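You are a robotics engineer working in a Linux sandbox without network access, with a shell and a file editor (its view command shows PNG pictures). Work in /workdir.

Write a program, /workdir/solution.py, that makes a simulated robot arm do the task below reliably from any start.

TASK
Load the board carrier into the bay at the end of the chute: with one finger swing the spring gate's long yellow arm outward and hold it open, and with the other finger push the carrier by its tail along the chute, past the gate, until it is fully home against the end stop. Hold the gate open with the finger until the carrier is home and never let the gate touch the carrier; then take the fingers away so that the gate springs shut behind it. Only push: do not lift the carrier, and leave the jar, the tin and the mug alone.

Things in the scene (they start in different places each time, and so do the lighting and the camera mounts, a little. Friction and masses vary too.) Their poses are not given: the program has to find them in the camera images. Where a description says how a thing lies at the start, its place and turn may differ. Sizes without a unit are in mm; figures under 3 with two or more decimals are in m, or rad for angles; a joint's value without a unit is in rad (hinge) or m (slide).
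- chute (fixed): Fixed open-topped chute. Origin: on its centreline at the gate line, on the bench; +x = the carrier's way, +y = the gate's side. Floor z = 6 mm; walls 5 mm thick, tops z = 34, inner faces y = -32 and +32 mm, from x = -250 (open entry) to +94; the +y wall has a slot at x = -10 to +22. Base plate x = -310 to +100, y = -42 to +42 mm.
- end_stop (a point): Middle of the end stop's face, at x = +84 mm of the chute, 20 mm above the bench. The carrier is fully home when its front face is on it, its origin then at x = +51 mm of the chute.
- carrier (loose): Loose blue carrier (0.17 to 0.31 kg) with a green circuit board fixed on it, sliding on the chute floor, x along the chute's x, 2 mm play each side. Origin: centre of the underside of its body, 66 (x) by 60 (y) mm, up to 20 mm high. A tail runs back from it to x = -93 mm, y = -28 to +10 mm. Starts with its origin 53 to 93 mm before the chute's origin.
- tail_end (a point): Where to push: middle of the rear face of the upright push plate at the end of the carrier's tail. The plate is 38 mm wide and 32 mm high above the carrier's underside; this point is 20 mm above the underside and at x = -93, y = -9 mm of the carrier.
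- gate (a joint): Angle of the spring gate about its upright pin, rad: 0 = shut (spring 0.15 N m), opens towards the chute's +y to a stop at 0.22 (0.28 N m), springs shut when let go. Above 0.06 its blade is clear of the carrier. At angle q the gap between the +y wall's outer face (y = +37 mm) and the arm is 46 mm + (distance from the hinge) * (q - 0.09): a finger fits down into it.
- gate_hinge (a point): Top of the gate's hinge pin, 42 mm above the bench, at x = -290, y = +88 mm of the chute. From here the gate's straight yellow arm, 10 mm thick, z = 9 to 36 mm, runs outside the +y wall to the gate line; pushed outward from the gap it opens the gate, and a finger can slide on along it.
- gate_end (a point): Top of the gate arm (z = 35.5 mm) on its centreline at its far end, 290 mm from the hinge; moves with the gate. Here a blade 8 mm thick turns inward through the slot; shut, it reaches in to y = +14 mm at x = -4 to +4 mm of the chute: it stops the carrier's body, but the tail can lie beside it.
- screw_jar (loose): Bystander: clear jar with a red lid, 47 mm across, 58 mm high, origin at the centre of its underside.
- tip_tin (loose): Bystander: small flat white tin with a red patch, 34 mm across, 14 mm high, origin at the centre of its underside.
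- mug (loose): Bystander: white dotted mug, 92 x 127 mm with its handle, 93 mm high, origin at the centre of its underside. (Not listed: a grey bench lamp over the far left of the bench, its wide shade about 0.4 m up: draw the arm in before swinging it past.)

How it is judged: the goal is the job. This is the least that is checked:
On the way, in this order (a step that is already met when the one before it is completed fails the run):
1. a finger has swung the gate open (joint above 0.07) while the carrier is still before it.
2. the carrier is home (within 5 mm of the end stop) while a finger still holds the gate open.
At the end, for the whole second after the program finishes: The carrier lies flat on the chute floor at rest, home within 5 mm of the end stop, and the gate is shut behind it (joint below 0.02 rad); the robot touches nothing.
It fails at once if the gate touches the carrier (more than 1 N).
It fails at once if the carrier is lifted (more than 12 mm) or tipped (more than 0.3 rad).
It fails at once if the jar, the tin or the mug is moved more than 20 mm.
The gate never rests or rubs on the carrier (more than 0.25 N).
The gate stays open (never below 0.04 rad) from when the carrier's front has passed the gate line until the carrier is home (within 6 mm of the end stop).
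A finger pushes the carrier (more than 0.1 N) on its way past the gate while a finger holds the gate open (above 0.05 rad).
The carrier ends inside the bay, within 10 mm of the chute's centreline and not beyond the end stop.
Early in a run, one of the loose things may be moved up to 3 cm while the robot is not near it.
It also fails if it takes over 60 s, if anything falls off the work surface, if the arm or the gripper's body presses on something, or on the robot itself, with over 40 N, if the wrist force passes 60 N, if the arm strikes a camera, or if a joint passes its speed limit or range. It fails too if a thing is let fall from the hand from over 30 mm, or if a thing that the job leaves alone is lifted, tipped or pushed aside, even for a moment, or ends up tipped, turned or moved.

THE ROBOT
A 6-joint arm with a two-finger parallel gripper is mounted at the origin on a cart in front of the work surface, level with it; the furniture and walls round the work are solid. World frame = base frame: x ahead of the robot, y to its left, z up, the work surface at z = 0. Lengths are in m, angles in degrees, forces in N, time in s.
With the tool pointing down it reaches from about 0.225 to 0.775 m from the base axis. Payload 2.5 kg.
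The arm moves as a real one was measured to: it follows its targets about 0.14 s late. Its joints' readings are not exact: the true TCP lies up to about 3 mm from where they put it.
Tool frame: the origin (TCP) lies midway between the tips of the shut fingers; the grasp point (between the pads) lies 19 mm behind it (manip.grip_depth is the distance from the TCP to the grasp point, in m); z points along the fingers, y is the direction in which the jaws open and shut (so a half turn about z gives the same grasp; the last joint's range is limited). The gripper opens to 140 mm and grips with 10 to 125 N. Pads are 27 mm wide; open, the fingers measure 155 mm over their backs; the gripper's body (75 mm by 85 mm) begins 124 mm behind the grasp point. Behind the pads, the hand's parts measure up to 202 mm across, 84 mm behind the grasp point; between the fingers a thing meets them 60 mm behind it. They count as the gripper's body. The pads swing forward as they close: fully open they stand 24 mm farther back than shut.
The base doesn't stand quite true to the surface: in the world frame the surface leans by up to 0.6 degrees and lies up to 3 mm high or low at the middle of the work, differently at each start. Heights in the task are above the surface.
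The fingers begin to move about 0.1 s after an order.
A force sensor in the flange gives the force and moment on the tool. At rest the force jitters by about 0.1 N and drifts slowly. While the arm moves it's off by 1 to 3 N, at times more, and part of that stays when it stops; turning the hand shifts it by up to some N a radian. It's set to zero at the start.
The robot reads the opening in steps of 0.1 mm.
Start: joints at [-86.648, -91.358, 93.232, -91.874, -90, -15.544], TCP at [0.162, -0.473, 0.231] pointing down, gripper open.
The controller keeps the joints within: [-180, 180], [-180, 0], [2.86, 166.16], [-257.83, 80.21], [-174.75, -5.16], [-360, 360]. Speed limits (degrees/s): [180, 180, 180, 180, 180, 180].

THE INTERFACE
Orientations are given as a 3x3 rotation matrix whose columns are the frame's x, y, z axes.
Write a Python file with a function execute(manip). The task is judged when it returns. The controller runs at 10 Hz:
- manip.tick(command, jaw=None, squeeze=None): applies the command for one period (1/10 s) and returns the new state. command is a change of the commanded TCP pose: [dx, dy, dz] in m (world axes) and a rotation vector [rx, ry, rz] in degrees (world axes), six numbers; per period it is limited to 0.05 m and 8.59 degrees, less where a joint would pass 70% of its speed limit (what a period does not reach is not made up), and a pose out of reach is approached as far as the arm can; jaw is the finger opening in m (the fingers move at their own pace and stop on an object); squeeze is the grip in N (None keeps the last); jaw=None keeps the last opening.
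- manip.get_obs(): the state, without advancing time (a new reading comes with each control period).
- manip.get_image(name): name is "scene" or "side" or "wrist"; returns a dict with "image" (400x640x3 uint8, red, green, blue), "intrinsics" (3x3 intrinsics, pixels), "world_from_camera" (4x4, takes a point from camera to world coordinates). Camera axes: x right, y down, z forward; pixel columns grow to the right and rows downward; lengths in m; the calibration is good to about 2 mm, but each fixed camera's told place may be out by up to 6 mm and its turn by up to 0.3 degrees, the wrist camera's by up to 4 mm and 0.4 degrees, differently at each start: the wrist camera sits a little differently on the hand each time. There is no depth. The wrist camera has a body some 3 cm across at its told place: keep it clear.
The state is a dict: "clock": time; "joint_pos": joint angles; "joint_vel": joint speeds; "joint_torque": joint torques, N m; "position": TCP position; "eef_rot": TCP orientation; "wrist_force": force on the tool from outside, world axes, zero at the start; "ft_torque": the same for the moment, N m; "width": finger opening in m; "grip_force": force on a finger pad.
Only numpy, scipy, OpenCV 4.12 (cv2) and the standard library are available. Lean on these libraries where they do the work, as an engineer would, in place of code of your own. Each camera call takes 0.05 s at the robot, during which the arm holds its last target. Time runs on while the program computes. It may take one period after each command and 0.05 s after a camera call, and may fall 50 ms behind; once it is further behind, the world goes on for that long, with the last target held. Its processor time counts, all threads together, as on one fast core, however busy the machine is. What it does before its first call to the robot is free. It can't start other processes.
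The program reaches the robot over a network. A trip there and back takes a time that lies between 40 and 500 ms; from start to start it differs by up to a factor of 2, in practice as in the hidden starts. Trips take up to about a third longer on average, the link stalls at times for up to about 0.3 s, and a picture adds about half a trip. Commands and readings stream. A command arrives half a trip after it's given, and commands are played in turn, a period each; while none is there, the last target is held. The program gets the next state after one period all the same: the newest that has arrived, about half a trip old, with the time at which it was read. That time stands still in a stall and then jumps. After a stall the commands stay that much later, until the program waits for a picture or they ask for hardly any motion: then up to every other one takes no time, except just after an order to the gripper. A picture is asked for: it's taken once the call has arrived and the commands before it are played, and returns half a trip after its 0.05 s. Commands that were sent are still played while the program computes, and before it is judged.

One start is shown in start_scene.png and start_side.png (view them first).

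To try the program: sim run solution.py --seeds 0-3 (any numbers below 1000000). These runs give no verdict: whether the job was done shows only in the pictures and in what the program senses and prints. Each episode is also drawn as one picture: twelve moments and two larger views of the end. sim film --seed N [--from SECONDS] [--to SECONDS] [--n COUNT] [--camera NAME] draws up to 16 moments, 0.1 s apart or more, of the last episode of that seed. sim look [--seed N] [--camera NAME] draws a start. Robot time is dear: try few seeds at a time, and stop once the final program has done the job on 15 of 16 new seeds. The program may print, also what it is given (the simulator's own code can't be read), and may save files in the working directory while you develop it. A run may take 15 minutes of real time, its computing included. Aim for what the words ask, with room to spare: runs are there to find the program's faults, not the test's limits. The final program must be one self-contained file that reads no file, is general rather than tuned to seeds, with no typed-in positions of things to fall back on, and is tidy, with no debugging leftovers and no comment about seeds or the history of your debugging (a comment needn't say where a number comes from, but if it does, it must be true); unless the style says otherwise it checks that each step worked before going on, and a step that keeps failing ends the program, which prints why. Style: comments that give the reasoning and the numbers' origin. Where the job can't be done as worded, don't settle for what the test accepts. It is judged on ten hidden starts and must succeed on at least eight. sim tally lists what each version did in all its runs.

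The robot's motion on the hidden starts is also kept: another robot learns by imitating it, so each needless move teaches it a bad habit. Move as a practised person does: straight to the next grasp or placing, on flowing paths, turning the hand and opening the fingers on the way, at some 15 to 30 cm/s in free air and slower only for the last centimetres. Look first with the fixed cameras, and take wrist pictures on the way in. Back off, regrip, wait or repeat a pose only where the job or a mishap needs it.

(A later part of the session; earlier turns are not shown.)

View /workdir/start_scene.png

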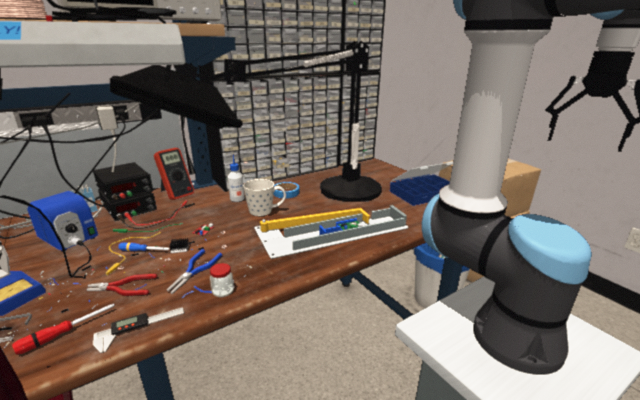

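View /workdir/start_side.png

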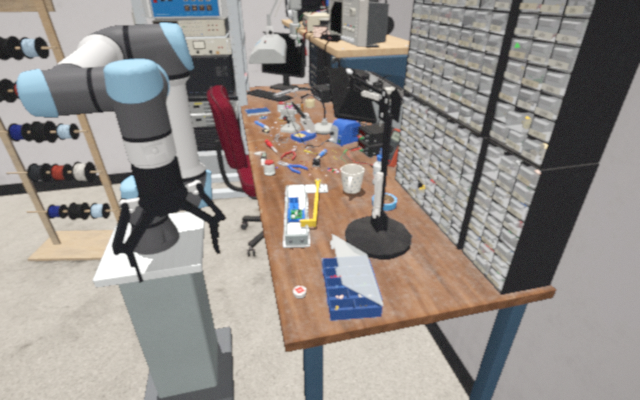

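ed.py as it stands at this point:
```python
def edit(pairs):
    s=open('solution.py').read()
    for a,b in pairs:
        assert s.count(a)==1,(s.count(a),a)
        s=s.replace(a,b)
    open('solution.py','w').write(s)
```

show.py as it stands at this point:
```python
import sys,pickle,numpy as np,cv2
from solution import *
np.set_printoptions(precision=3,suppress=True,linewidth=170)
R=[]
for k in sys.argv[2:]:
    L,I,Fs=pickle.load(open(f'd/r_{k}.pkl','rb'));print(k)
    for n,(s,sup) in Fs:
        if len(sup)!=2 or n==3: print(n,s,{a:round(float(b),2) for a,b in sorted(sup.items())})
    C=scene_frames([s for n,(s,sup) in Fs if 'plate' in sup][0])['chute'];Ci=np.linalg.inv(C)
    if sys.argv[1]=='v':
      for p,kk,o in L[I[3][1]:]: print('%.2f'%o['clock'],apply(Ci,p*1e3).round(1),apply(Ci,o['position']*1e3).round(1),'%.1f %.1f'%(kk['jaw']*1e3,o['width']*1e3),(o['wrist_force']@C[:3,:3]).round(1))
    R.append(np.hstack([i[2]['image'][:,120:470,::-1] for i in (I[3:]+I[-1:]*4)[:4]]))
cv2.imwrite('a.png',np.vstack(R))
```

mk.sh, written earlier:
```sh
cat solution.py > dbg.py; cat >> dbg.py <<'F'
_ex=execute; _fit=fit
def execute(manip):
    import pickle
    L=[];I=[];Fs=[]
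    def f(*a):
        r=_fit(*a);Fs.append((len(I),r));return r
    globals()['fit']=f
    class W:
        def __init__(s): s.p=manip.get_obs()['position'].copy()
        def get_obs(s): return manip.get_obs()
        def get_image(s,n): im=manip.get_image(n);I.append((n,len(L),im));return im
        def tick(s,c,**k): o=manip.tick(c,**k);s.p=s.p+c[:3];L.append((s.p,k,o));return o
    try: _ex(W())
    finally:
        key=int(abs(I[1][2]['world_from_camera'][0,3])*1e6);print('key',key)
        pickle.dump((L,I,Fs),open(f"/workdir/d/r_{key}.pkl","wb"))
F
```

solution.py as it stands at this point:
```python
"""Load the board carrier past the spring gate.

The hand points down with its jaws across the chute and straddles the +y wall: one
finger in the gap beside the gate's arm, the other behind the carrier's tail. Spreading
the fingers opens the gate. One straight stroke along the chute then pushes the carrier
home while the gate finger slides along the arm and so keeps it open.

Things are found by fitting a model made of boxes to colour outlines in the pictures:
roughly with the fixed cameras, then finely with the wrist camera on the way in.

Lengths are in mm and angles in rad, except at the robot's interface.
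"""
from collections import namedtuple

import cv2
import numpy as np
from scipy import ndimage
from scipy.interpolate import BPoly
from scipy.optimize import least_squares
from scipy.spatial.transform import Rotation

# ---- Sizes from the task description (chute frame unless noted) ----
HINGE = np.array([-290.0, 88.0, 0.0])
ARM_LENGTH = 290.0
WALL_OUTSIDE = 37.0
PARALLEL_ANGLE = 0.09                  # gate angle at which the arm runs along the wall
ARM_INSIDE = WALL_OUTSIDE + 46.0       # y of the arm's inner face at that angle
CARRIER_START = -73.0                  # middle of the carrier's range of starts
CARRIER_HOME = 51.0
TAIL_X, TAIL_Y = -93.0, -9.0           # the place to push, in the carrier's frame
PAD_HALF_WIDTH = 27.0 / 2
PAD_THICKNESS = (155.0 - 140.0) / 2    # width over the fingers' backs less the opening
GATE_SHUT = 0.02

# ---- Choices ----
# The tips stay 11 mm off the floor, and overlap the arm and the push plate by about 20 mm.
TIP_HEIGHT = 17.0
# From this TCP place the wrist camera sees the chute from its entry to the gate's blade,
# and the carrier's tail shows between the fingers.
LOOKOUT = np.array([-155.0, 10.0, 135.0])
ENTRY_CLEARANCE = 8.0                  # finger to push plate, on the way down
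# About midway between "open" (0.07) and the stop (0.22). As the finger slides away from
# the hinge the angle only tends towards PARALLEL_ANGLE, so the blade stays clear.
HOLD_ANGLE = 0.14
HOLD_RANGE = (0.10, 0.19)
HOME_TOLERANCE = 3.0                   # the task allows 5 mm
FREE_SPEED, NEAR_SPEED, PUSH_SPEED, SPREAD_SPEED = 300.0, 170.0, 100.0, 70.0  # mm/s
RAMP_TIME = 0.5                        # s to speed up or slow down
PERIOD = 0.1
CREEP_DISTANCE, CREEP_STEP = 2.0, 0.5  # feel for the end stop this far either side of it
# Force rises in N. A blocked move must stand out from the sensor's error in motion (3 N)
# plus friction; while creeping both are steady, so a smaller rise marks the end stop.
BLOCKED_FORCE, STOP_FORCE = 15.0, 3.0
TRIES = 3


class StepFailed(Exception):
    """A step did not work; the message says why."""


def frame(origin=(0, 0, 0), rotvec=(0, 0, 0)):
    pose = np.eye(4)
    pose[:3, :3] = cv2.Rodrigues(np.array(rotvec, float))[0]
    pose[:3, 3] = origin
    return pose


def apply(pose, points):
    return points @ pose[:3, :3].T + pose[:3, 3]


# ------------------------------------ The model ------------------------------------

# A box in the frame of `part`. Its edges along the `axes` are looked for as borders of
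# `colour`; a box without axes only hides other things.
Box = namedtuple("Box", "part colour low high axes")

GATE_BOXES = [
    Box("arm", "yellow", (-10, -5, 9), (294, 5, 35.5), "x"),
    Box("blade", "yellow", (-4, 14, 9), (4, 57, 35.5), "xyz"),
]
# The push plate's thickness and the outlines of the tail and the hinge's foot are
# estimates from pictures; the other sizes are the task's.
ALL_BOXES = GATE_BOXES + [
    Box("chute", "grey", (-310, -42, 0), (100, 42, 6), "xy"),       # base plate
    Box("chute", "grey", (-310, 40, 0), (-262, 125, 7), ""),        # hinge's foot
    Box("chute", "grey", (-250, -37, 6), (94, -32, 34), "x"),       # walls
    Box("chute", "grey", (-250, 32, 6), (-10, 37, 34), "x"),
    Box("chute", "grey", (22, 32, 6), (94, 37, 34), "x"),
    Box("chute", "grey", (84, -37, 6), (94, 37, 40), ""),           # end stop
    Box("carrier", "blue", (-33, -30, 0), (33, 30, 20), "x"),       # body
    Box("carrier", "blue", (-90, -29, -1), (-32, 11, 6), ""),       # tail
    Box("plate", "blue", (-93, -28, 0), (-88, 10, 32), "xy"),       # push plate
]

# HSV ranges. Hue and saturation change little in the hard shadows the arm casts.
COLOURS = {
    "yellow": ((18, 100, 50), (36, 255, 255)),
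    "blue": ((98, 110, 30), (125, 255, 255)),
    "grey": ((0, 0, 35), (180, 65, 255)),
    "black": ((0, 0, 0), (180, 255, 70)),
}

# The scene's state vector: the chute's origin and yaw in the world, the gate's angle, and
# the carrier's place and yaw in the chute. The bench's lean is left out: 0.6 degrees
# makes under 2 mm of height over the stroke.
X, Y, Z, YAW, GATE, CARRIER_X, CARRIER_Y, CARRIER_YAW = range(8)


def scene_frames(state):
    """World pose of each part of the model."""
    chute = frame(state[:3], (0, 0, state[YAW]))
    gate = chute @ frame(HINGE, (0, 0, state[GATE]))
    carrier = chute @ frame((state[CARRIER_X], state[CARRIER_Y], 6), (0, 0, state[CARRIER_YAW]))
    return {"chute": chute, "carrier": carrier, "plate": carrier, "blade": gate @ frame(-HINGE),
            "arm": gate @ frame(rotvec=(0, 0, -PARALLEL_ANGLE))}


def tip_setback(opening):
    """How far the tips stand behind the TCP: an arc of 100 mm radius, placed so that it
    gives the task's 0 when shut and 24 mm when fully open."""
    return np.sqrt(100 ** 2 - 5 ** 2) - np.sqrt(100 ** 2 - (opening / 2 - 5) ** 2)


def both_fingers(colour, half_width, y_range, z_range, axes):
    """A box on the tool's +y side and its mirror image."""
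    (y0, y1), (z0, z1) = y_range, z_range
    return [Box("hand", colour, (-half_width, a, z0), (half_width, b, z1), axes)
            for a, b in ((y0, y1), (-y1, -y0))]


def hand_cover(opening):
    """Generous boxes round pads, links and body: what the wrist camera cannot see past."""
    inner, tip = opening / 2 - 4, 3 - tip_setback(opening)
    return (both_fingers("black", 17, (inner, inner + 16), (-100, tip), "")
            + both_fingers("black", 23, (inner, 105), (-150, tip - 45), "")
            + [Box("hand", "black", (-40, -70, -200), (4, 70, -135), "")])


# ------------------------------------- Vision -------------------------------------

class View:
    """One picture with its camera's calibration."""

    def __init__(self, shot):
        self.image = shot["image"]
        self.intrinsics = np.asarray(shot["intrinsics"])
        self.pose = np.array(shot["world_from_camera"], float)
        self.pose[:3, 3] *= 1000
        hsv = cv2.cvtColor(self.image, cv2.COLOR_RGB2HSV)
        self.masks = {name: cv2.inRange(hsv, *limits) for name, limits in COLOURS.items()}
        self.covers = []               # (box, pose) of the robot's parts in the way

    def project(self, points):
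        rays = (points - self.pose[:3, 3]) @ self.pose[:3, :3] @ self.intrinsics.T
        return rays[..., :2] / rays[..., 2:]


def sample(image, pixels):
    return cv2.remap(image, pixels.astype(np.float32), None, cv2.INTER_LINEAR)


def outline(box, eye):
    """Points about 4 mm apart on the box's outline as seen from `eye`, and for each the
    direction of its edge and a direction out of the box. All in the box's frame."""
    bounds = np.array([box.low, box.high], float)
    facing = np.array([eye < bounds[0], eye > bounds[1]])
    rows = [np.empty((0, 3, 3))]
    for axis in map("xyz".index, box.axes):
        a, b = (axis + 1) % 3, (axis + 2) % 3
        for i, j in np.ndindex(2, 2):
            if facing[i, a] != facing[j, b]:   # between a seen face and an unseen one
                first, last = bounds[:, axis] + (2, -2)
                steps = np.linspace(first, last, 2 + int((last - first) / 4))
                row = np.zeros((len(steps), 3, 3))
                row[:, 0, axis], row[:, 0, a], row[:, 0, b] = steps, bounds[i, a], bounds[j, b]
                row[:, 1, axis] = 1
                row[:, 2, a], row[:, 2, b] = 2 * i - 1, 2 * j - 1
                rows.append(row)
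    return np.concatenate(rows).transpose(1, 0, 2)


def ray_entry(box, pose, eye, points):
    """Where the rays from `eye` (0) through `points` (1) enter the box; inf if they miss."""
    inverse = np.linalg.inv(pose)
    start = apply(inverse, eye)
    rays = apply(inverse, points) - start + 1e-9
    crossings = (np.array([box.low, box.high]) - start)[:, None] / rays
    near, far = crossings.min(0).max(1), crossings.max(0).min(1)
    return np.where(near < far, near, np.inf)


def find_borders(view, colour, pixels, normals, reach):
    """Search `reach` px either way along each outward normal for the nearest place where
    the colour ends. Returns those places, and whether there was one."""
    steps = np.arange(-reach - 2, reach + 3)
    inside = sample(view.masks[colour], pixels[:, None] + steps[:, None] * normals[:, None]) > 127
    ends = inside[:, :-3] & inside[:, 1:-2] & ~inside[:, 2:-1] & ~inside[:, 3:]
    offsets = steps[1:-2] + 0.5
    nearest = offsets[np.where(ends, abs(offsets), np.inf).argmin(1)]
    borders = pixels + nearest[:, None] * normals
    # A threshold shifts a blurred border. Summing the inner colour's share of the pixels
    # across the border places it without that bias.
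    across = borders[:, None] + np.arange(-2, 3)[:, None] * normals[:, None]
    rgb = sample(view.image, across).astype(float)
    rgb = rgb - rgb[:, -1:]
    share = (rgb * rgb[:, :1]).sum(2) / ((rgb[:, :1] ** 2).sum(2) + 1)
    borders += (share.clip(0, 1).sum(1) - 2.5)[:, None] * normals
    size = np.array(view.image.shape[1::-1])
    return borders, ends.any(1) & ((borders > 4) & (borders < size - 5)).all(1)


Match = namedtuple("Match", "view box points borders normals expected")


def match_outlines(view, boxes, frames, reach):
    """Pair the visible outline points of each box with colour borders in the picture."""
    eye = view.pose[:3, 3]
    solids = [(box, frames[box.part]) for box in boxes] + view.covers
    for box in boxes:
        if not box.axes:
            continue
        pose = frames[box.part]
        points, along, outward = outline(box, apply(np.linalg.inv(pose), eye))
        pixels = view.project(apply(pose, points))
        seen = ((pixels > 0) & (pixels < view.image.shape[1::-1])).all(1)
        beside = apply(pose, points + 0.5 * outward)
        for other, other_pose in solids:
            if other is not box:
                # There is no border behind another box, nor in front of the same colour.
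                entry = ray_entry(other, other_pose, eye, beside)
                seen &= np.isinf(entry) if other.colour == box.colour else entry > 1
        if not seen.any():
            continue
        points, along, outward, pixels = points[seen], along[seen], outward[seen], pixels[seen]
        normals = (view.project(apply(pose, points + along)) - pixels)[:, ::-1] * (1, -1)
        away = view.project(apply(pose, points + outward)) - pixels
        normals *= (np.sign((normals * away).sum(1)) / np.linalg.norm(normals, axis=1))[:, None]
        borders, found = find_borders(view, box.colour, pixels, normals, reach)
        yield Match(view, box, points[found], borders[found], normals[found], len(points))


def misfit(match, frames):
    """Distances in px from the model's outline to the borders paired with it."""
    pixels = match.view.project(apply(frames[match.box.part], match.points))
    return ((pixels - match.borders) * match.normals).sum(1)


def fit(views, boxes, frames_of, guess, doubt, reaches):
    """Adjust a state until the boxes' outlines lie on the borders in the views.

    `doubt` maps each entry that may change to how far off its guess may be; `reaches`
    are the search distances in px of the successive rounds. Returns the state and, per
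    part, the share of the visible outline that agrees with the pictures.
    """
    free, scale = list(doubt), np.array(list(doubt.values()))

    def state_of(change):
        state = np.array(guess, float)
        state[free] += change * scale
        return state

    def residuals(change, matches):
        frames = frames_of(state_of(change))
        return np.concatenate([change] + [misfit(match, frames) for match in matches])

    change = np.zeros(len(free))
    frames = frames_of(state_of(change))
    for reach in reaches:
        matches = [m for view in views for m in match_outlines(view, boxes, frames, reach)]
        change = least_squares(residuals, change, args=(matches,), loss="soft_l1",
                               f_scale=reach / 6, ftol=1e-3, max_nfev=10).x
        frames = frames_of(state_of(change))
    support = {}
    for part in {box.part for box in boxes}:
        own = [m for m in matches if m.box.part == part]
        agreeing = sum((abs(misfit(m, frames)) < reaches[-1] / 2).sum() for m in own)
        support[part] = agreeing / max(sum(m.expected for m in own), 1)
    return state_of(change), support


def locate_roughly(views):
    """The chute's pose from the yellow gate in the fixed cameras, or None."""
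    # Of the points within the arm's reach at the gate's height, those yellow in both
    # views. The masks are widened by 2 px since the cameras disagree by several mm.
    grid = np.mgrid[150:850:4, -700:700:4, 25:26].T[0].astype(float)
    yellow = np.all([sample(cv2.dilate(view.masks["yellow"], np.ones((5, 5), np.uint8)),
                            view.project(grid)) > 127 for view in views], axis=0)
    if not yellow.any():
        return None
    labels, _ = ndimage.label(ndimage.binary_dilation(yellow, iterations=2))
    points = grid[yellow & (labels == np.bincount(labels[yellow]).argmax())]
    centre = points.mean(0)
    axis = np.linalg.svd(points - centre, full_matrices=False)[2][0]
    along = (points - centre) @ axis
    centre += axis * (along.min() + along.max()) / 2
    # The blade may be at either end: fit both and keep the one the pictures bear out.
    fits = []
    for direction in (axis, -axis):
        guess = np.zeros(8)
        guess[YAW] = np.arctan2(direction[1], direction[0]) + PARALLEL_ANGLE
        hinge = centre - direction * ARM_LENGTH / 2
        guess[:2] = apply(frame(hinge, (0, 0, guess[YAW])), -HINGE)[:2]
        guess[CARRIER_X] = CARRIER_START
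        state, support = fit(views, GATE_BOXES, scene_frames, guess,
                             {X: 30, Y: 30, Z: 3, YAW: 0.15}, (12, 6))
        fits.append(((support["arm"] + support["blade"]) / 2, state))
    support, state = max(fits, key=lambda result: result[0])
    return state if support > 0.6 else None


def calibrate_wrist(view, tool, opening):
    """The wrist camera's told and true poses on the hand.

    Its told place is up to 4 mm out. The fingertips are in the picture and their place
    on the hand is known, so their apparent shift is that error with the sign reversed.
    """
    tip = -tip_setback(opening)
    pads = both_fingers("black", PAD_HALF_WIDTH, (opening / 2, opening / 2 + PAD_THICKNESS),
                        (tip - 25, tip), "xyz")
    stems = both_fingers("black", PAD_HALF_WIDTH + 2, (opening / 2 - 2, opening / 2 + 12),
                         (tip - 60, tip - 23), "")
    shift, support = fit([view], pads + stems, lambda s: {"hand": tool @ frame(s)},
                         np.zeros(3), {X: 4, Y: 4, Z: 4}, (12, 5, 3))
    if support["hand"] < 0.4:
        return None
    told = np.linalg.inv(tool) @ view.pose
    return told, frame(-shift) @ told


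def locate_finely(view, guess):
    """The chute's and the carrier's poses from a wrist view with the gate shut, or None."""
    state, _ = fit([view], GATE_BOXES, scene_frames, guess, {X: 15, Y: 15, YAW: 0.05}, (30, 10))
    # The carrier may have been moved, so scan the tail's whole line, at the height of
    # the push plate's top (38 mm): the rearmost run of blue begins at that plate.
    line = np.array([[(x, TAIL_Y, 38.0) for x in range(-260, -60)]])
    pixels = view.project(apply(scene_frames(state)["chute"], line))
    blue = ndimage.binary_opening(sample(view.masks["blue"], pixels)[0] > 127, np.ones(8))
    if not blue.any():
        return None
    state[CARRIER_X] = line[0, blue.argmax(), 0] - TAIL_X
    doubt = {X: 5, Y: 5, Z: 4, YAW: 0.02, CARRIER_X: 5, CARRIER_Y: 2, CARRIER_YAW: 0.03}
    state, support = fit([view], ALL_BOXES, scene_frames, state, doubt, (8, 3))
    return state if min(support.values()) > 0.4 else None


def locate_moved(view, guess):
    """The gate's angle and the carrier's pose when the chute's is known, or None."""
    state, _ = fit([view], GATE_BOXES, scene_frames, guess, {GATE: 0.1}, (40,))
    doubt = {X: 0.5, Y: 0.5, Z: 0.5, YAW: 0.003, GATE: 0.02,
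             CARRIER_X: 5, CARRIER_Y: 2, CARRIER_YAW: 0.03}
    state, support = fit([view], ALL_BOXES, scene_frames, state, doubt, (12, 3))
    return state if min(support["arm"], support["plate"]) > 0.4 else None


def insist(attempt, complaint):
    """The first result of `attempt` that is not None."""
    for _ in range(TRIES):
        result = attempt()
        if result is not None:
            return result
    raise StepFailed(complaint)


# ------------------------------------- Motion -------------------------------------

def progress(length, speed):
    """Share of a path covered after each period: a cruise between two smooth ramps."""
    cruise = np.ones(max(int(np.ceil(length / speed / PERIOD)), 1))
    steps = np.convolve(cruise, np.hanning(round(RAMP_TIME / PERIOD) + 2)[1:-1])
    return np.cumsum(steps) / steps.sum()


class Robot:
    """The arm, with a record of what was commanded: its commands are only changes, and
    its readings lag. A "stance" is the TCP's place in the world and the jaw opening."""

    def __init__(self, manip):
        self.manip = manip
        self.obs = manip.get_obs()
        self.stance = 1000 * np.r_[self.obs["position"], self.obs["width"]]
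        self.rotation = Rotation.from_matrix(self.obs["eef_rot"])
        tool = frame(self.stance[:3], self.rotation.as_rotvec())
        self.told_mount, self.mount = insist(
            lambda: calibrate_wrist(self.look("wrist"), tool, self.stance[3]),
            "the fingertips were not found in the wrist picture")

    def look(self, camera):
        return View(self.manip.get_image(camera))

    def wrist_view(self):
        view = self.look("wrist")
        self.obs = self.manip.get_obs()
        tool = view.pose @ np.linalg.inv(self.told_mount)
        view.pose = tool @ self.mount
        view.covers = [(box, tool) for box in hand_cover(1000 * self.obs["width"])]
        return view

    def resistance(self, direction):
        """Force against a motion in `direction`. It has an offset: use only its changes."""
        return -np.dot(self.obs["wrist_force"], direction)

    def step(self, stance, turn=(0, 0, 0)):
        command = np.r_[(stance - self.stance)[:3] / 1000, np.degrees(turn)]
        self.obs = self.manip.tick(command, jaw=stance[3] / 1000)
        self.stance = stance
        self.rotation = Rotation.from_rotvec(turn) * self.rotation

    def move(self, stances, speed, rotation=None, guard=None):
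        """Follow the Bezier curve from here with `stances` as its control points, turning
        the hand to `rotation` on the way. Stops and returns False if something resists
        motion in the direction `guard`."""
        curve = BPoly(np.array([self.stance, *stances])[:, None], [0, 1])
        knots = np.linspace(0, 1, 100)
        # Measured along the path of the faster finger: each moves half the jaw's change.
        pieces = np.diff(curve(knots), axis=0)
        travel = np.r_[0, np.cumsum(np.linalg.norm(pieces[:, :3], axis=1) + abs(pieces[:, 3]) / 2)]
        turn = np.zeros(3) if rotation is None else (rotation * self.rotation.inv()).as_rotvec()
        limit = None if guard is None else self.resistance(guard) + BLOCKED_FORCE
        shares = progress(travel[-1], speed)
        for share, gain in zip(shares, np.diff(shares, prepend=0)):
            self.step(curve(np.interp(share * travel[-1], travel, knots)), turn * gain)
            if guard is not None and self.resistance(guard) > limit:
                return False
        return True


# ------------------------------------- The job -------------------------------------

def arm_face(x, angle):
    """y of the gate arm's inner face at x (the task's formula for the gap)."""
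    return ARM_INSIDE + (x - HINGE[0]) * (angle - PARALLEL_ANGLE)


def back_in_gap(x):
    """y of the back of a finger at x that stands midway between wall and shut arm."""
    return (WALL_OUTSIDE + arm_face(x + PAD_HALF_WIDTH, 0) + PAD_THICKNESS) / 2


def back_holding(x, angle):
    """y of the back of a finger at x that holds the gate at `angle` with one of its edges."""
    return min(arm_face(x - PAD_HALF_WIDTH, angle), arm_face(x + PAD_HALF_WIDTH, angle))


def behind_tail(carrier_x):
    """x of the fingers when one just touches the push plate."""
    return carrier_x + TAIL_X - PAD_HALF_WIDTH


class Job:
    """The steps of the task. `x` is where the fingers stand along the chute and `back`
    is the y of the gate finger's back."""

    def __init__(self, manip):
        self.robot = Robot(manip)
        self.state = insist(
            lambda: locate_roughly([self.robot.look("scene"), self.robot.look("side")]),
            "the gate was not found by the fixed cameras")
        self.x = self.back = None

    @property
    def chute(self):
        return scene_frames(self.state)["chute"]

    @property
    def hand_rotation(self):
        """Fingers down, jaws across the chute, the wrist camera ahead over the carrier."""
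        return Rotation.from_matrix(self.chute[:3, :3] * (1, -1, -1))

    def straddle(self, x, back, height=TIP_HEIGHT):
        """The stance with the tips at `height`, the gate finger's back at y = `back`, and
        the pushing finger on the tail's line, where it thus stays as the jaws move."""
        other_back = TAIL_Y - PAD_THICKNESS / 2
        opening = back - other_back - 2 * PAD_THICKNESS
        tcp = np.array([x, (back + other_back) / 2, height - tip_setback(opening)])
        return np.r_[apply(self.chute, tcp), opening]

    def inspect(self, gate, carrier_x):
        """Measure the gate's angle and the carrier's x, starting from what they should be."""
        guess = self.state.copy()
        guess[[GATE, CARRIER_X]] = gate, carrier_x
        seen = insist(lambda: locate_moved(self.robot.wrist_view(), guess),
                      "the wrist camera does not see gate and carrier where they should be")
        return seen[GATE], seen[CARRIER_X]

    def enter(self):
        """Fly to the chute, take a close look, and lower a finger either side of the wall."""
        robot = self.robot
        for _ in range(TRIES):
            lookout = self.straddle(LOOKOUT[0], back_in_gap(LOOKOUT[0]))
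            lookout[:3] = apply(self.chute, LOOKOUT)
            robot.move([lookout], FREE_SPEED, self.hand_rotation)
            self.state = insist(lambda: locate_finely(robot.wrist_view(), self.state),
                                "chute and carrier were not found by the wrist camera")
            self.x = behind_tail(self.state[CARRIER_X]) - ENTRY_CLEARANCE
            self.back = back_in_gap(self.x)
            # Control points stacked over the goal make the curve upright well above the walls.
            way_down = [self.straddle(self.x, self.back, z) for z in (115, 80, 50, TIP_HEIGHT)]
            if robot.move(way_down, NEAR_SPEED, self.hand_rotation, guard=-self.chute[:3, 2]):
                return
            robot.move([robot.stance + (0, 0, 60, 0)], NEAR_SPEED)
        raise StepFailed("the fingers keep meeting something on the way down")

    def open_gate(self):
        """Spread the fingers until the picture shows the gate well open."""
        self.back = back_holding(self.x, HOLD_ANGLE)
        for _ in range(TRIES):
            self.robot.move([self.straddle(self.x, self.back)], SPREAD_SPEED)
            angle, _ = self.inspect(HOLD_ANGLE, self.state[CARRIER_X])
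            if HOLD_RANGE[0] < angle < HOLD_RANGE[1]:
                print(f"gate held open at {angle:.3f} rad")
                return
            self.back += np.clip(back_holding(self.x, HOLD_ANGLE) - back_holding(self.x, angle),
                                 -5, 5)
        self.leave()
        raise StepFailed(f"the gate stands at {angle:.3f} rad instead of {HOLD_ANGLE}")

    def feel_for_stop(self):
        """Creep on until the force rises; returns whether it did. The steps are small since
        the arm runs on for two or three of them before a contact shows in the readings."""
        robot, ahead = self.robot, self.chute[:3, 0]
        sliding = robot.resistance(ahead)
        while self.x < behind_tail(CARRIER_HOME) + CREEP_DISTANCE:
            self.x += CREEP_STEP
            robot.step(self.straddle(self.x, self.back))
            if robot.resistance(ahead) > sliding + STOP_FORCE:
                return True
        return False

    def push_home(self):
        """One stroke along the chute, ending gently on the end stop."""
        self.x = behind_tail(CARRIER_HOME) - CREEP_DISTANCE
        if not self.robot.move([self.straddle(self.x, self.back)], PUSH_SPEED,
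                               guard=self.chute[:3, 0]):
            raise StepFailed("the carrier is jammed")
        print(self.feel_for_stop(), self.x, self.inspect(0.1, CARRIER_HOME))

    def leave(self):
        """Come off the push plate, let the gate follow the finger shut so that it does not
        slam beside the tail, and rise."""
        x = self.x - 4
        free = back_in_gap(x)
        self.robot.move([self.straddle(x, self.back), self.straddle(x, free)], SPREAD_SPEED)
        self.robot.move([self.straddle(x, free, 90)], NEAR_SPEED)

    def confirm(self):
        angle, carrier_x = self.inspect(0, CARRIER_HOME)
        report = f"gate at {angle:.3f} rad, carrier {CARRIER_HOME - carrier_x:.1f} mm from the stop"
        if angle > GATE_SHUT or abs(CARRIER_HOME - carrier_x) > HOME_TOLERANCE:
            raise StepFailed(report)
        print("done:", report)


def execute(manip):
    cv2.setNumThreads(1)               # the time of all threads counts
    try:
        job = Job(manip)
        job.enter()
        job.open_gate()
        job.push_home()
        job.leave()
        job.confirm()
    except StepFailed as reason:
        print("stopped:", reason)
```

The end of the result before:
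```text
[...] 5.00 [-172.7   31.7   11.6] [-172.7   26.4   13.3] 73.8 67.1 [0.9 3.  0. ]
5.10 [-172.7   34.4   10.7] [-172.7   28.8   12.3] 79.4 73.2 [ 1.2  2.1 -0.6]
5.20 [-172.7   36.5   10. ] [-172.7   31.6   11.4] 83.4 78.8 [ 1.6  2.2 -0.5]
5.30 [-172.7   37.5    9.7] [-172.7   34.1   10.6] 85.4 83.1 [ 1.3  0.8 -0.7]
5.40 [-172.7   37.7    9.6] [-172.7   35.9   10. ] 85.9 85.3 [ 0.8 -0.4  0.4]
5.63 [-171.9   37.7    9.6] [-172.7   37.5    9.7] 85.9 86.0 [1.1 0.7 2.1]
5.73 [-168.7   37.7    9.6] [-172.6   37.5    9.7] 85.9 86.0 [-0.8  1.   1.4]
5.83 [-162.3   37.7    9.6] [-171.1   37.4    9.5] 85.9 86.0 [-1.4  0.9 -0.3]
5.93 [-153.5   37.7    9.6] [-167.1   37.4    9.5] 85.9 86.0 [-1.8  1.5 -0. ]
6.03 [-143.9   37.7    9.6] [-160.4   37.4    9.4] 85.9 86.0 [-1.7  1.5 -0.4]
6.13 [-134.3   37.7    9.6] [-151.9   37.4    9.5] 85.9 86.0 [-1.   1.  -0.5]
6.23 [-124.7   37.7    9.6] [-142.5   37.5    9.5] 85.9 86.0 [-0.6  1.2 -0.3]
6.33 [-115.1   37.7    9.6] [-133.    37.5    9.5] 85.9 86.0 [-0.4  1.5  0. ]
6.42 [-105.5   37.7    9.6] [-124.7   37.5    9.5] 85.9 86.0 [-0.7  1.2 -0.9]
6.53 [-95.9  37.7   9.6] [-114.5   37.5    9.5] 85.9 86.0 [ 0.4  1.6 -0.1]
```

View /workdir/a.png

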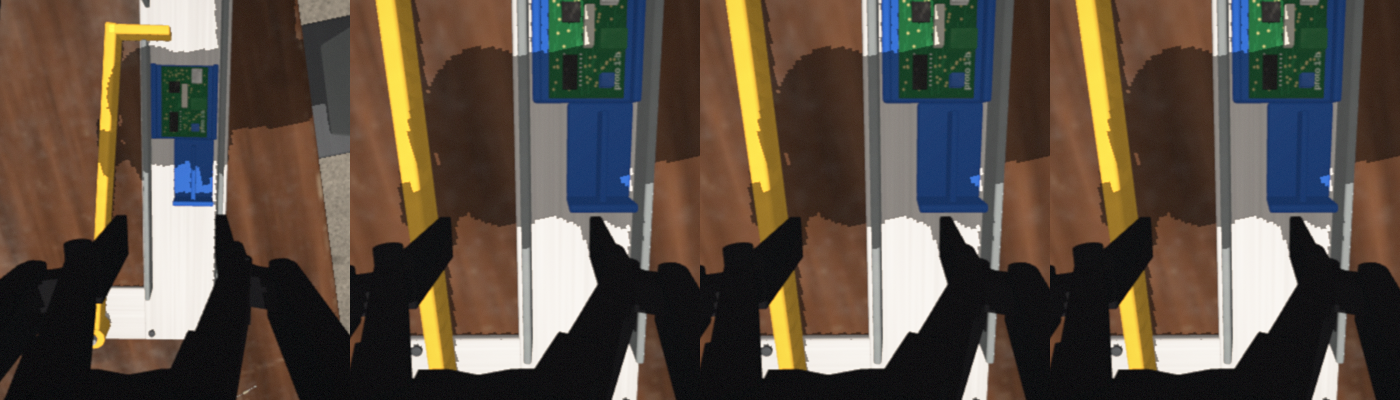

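```bash
cd /workdir; sim film --seed 0 --from 6.2 --to 6.7 --n 6 --camera wrist; ls -t pics
```

View /workdir/pics/film_11_0.png

```text
picture: /workdir/pics/part_0_0.png
part_0_0.png
film_11_0.png
film_10_1.png
film_10_0.png
```

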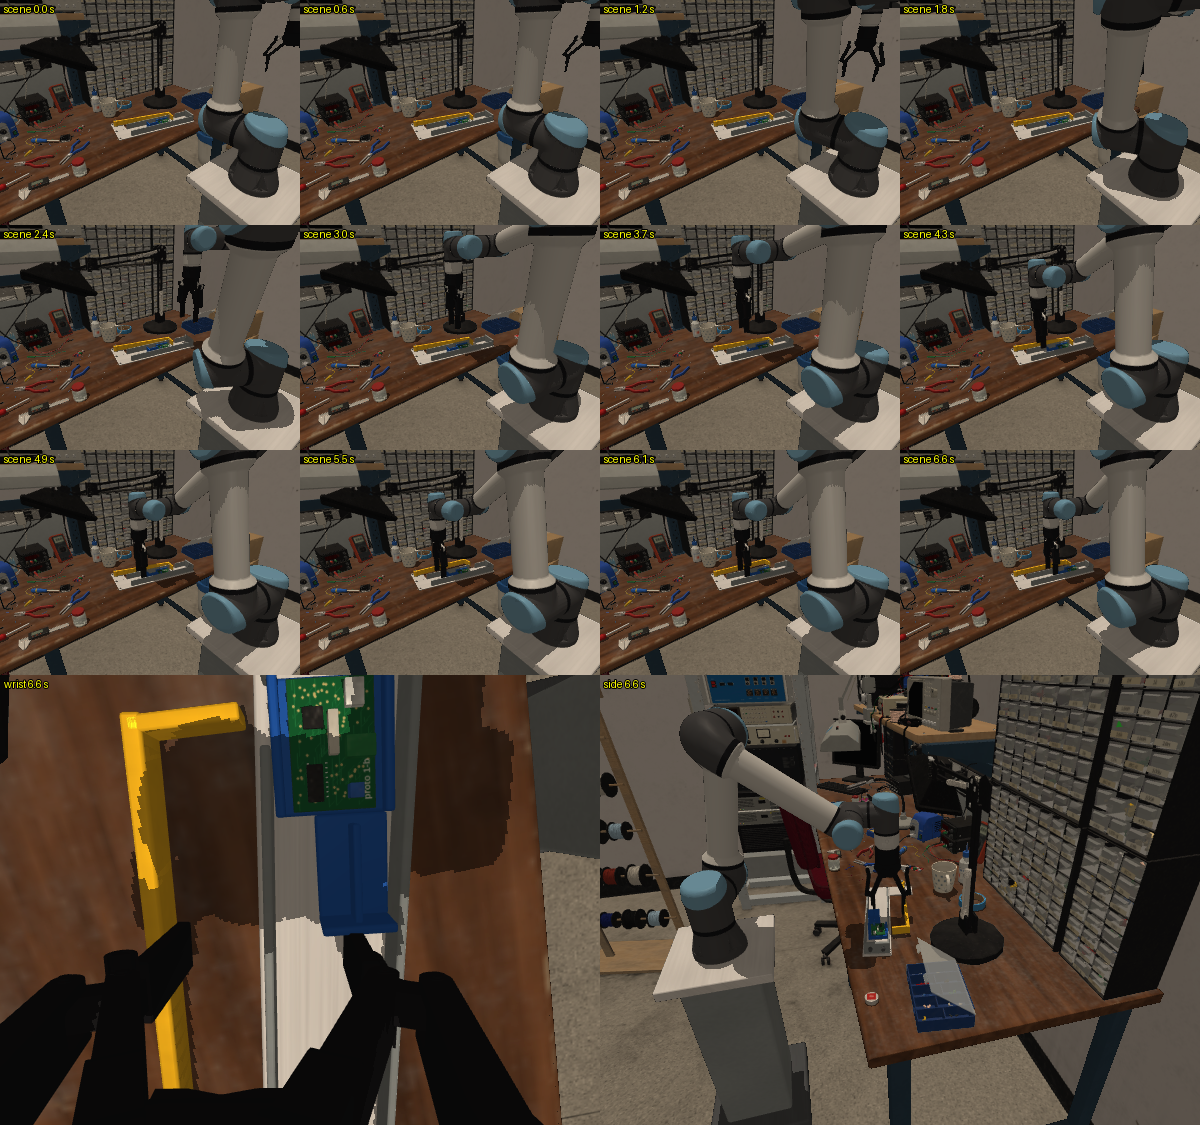

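View /workdir/pics/part_0_0.png

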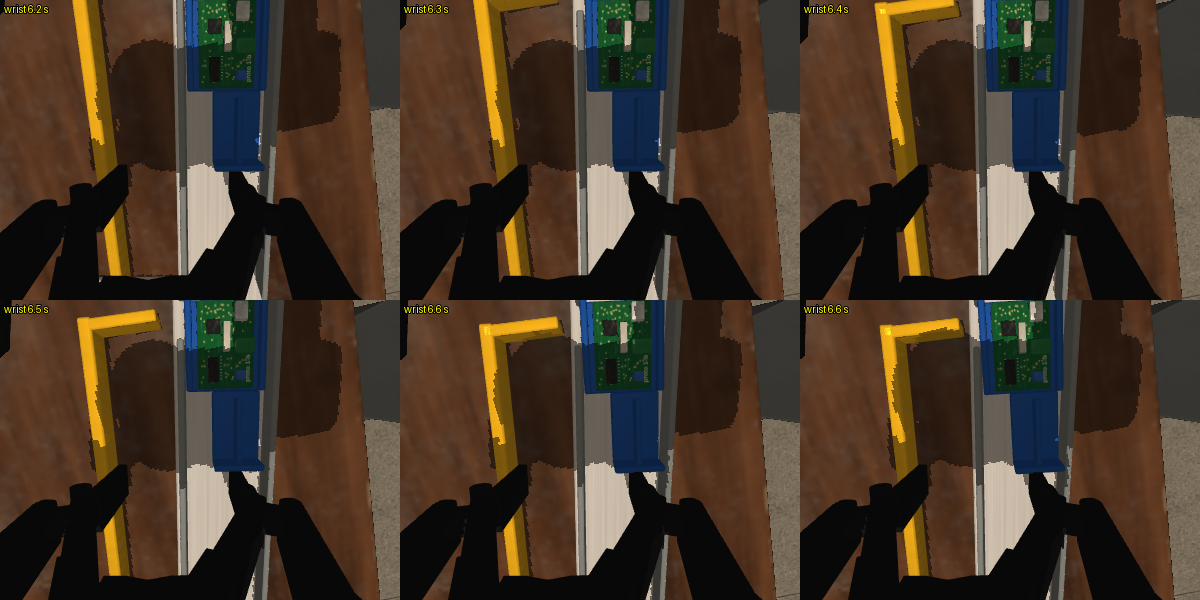

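```bash
cd /workdir; python3 - <<'E'
from ed import edit
edit([
('''TAIL_X, TAIL_Y = -93.0, -9.0           # the place to push, in the carrier's frame''','''TAIL_X = -93.0                         # the push plate's rear face, in the carrier's frame'''),
('''ENTRY_CLEARANCE =''','''# Where across the push plate (y = -28 to +10 of the carrier) the finger pushes. A push at
# the plate's middle is off the body's centreline and steers the nose into the wall's slot,
# where it jams. A push just on the gate's side steers it along the unbroken wall instead.
PUSH_Y = 5.0
ENTRY_CLEARANCE ='''),
('[-155.0, 10.0, 135.0]','[-155.0, 8.0, 135.0]'),
('(x, TAIL_Y, 38.0)','(x, 0, 38.0)'),
("scan the tail's whole line, at","scan the chute's centreline, at"),
('other_back = TAIL_Y -','other_back = self.push_line -'),
("the pushing finger on the tail's line,","the pushing finger on the push line,"),
('''    def straddle(''','''    @property
    def push_line(self):
        """y in the chute of the place to push, as the carrier lay before it was touched."""
        return self.state[CARRIER_Y] + TAIL_X * self.state[CARRIER_YAW] + PUSH_Y

    def straddle('''),
])
E
sh mk.sh; sim run dbg.py --seeds 0-1; python3 show.py v 213716 193392 | awk '!/^[34]\./'
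```

View /workdir/a.png

```text
seed 0: ran (9.65 s)
  peaks (forces smoothed over 0.04 s; joint_speed as a share of its limit): {'wrist_N': 3.71, 'joint_speed': 0.3}
  printed:
    gate held open at 0.148 rad
    stopped: the wrist camera does not see gate and carrier where they should be
    key 213716
seed 1: ran (10.16 s)
  peaks (forces smoothed over 0.04 s; joint_speed as a share of its limit): {'wrist_N': 4.14, 'joint_speed': 0.26}
  printed:
    gate held open at 0.137 rad
    stopped: the wrist camera does not see gate and carrier where they should be
    key 193392
seed 0 drawn, picture: /workdir/pics/film_13_0.png
seed 1 drawn, picture: /workdir/pics/film_13_1.png
2 run
213716
1 [-2.85   1.575 -3.539] {'hand': 0.77}
3 [663.719 184.662   3.246   1.359   0.    -73.      0.      0.   ] {'arm': 0.98, 'blade': 0.28}
3 [456.918 -65.35    3.295  -1.783   0.    -73.      0.      0.   ] {'arm': 0.98, 'blade': 0.97}
4 [461.196 -63.852   0.762  -1.794   0.    -58.138  -0.146   0.004] {'arm': 1.0, 'blade': 0.91, 'carrier': 1.0, 'chute': 0.93, 'plate': 1.0}
5 [459.642 -63.69    1.018  -1.794   0.148 -58.593   0.066   0.005] {'arm': 0.8, 'blade': 0.0, 'carrier': 1.0, 'chute': 0.95, 'plate': 1.0}
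6 [460.868 -63.012   1.139  -1.793   0.116  50.965  -2.057  -0.001] {'arm': 1.0, 'blade': 0.78, 'carrier': 0.94, 'chute': 0.92, 'plate': 0.0}
7 [460.866 -63.012   1.183  -1.793   0.116  50.968  -2.047  -0.005] {'arm': 0.95, 'blade': 0.78, 'carrier': 0.88, 'chute': 0.92, 'plate': 0.0}
8 [460.862 -63.014   1.163  -1.793   0.116  50.969  -2.025  -0.005] {'arm': 0.97, 'blade': 0.78, 'carrier': 0.88, 'chute': 0.91, 'plate': 0.0}
5.00 [-172.6   38.4   13.6] [-172.6   33.1   14.9] 60.3 53.7 [ 0.9  3.  -0. ]
5.10 [-172.6   41.2   12.9] [-172.6   35.5   14.2] 65.9 59.6 [ 1.2  2.  -0.6]
5.20 [-172.6   43.2   12.4] [-172.5   38.3   13.4] 69.9 65.3 [ 1.7  2.2 -0.5]
5.30 [-172.6   44.2   12.2] [-172.6   40.8   12.8] 71.9 69.5 [ 1.4  0.9 -0.8]
5.40 [-172.6   44.5   12.1] [-172.6   42.7   12.4] 72.4 71.8 [ 1.  -0.4  0.1]
5.63 [-171.8   44.5   12.1] [-172.6   44.3   12.2] 72.4 72.4 [1.3 0.7 2.4]
5.73 [-168.6   44.5   12.1] [-172.5   44.3   12.2] 72.4 72.4 [-0.7  1.   1.6]
5.83 [-162.2   44.5   12.1] [-171.    44.1   12. ] 72.4 72.4 [-1.4  0.9 -0.3]
5.93 [-153.4   44.5   12.1] [-167.    44.1   12. ] 72.4 72.4 [-1.8  1.5 -0. ]
6.03 [-143.9   44.5   12.1] [-160.3   44.1   11.9] 72.4 72.4 [-1.7  1.5 -0.4]
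6.13 [-134.3   44.5   12.1] [-151.8   44.2   12. ] 72.4 72.4 [-1.   1.1 -0.5]
6.23 [-124.7   44.5   12.1] [-142.5   44.2   12. ] 72.4 72.4 [-0.6  1.2 -0.3]
6.33 [-115.1   44.5   12.1] [-133.    44.3   12. ] 72.4 72.4 [-0.4  1.5 -0. ]
6.42 [-105.5   44.5   12.1] [-124.6   44.3   12. ] 72.4 72.4 [-0.7  1.2 -0.9]
6.53 [-95.9  44.5  12.1] [-114.5   44.3   12. ] 72.4 72.4 [-0.2  1.6 -0.3]
6.63 [-86.3  44.5  12.1] [-104.9   44.3   12. ] 72.4 72.4 [-0.9  1.8 -0.3]
6.73 [-76.7  44.5  12.1] [-95.3  44.3  12. ] 72.4 72.4 [-0.4  2.2 -0.2]
6.83 [-67.9  44.5  12.1] [-85.7  44.3  12. ] 72.4 72.4 [-0.5  2.2 -0.3]
6.93 [-61.5  44.5  12.1] [-76.4  44.4  12.1] 72.4 72.4 [-0.6  2.3  0.2]
7.03 [-58.3  44.5  12.1] [-68.3  44.3  12. ] 72.4 72.4 [ 0.4  2.8 -0.5]
7.13 [-57.5  44.5  12.1] [-62.4  44.3  12. ] 72.4 72.4 [-0.4  1.9  0. ]
7.23 [-57.   44.5  12.1] [-59.3  44.3  12. ] 72.4 72.4 [-0.8  2.4 -0.5]
7.33 [-56.5  44.5  12.1] [-57.9  44.3  12. ] 72.4 72.4 [-0.5  2.4 -0.7]
7.43 [-56.   44.5  12.1] [-57.2  44.3  12. ] 72.4 72.4 [-0.5  2.5 -0.5]
7.53 [-55.5  44.5  12.1] [-56.6  44.3  12. ] 72.4 72.4 [-0.7  2.6 -0.5]
7.63 [-55.   44.5  12.1] [-56.1  44.3  12. ] 72.4 72.4 [-0.6  2.7 -0.5]
7.73 [-54.5  44.5  12.1] [-55.6  44.3  12. ] 72.4 72.4 [-0.9  2.7 -0.5]
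7.83 [-54.   44.5  12.1] [-55.1  44.3  12. ] 72.4 72.4 [-0.8  2.5 -0.4]
7.93 [-53.5  44.5  12.1] [-54.6  44.3  12. ] 72.4 72.4 [-1.   2.8 -0.6]
193392
1 [-2.21  -1.999 -3.088] {'hand': 0.79}
3 [582.108 231.431  -2.363   1.773   0.    -73.      0.      0.   ] {'arm': 0.96, 'blade': 0.21}
3 [494.173 -77.487  -2.842  -1.366   0.    -73.      0.      0.   ] {'arm': 1.0, 'blade': 0.89}
4 [488.781 -77.99   -1.614  -1.382   0.    -78.502   0.016   0.003] {'arm': 1.0, 'blade': 0.91, 'carrier': 1.0, 'chute': 0.94, 'plate': 1.0}
5 [487.777 -77.979  -1.927  -1.383   0.137 -78.862   0.001   0.001] {'arm': 0.83, 'blade': 0.0, 'carrier': 1.0, 'chute': 0.96, 'plate': 1.0}
6 [488.607 -76.775  -1.694  -1.383   0.109  50.959  -1.632  -0.011] {'arm': 1.0, 'blade': 0.78, 'carrier': 0.85, 'chute': 0.93, 'plate': 0.0}
7 [488.612 -76.794  -1.615  -1.383   0.109  50.946  -1.623  -0.009] {'arm': 1.0, 'blade': 0.81, 'carrier': 0.86, 'chute': 0.93, 'plate': 0.0}
8 [488.614 -76.792  -1.643  -1.383   0.109  50.945  -1.624  -0.009] {'arm': 1.0, 'blade': 0.81, 'carrier': 0.86, 'chute': 0.93, 'plate': 0.0}
5.08 [-193.    38.4   13.7] [-193.    32.4   15.2] 59.8 48.9 [-0.  -0.8  0.3]
5.18 [-193.    41.    13.1] [-193.    34.8   14.6] 65.0 54.2 [-0.2 -0.7  0.7]
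5.28 [-193.    42.9   12.6] [-193.    37.1   14. ] 68.8 59.7 [ 0.4 -1.3  1.4]
5.38 [-193.    43.9   12.4] [-192.9   39.9   13.3] 70.7 65.0 [ 0.7 -2.5  1.7]
5.48 [-193.    44.1   12.3] [-192.9   41.8   12.8] 71.2 68.7 [ 0.6 -3.1  2.4]
5.78 [-192.2   44.1   12.3] [-192.9   43.9   12.4] 71.2 71.1 [ 0.7 -3.9  3. ]
5.87 [-189.    44.1   12.3] [-192.8   43.9   12.4] 71.2 71.1 [ 0.  -3.4  3.1]
5.97 [-182.5   44.1   12.3] [-192.1   43.8   12.2] 71.2 71.1 [-2.5 -4.2  0.5]
6.07 [-173.6   44.1   12.3] [-189.4   43.7   12.1] 71.2 71.1 [-2.4 -3.1  0.3]
6.17 [-164.    44.1   12.3] [-183.3   43.7   12.1] 71.2 71.1 [-3.2 -3.3  0.1]
6.28 [-154.3   44.1   12.3] [-175.5   43.7   12.1] 71.2 71.1 [-2.8 -2.9  0.1]
6.37 [-144.6   44.1   12.3] [-167.7   43.8   12.1] 71.2 71.1 [-2.4 -2.9 -1. ]
6.47 [-134.9   44.1   12.3] [-157.8   43.8   12.1] 71.2 71.1 [-1.9 -1.7 -1. ]
6.58 [-125.3   44.1   12.3] [-148.2   43.8   12.1] 71.2 71.1 [-2.5 -2.5 -0.2]
6.66 [-115.6   44.1   12.3] [-140.2   43.9   12.1] 71.2 71.1 [-1.8 -2.4 -0.6]
6.78 [-105.9   44.1   12.3] [-128.9   43.9   12.2] 71.2 71.1 [-2.1 -2.1 -0.6]
6.87 [-96.2  44.1  12.3] [-120.    43.9   12.2] 71.2 71.1 [-2.1 -1.2 -0.7]
6.97 [-86.5  44.1  12.3] [-110.3   43.9   12.2] 71.2 71.1 [-2.  -1.9  0.1]
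7.08 [-76.9  44.1  12.3] [-99.8  43.9  12.2] 71.2 71.1 [-1.7 -1.8  0.1]
7.17 [-68.   44.1  12.3] [-90.1  44.   12.2] 71.2 71.1 [-2.  -1.9 -0.8]
7.28 [-61.5  44.1  12.3] [-80.5  44.   12.2] 71.2 71.1 [-0.8 -1.5 -0.8]
7.37 [-58.3  44.1  12.3] [-72.3  43.9  12.2] 71.2 71.1 [-1.  -2.   0.1]
7.47 [-57.5  44.1  12.3] [-64.7  44.   12.2] 71.2 71.1 [-1.1 -1.5  0.1]
7.57 [-57.   44.1  12.3] [-60.6  43.9  12.2] 71.2 71.1 [-1.1 -1.9 -0.4]
7.67 [-56.5  44.1  12.3] [-58.4  43.9  12.2] 71.2 71.1 [-1.  -1.2 -0.3]
7.78 [-56.   44.1  12.3] [-57.5  43.9  12.2] 71.2 71.1 [-1.4 -1.1 -0.1]
7.88 [-55.5  44.1  12.3] [-56.9  43.9  12.2] 71.2 71.1 [-1.4 -1.1 -0.4]
7.97 [-55.   44.1  12.3] [-56.4  43.9  12.2] 71.2 71.1 [-1.2 -1.  -0.3]
8.07 [-54.5  44.1  12.3] [-55.9  43.9  12.2] 71.2 71.1 [-1.4 -1.2 -0.1]
8.18 [-54.   44.1  12.3] [-55.4  43.9  12.2] 71.2 71.1 [-1.5 -1.2  0. ]
8.28 [-53.5  44.1  12.3] [-54.9  43.9  12.2] 71.2 71.1 [-1.5 -1.6 -0.3]
```

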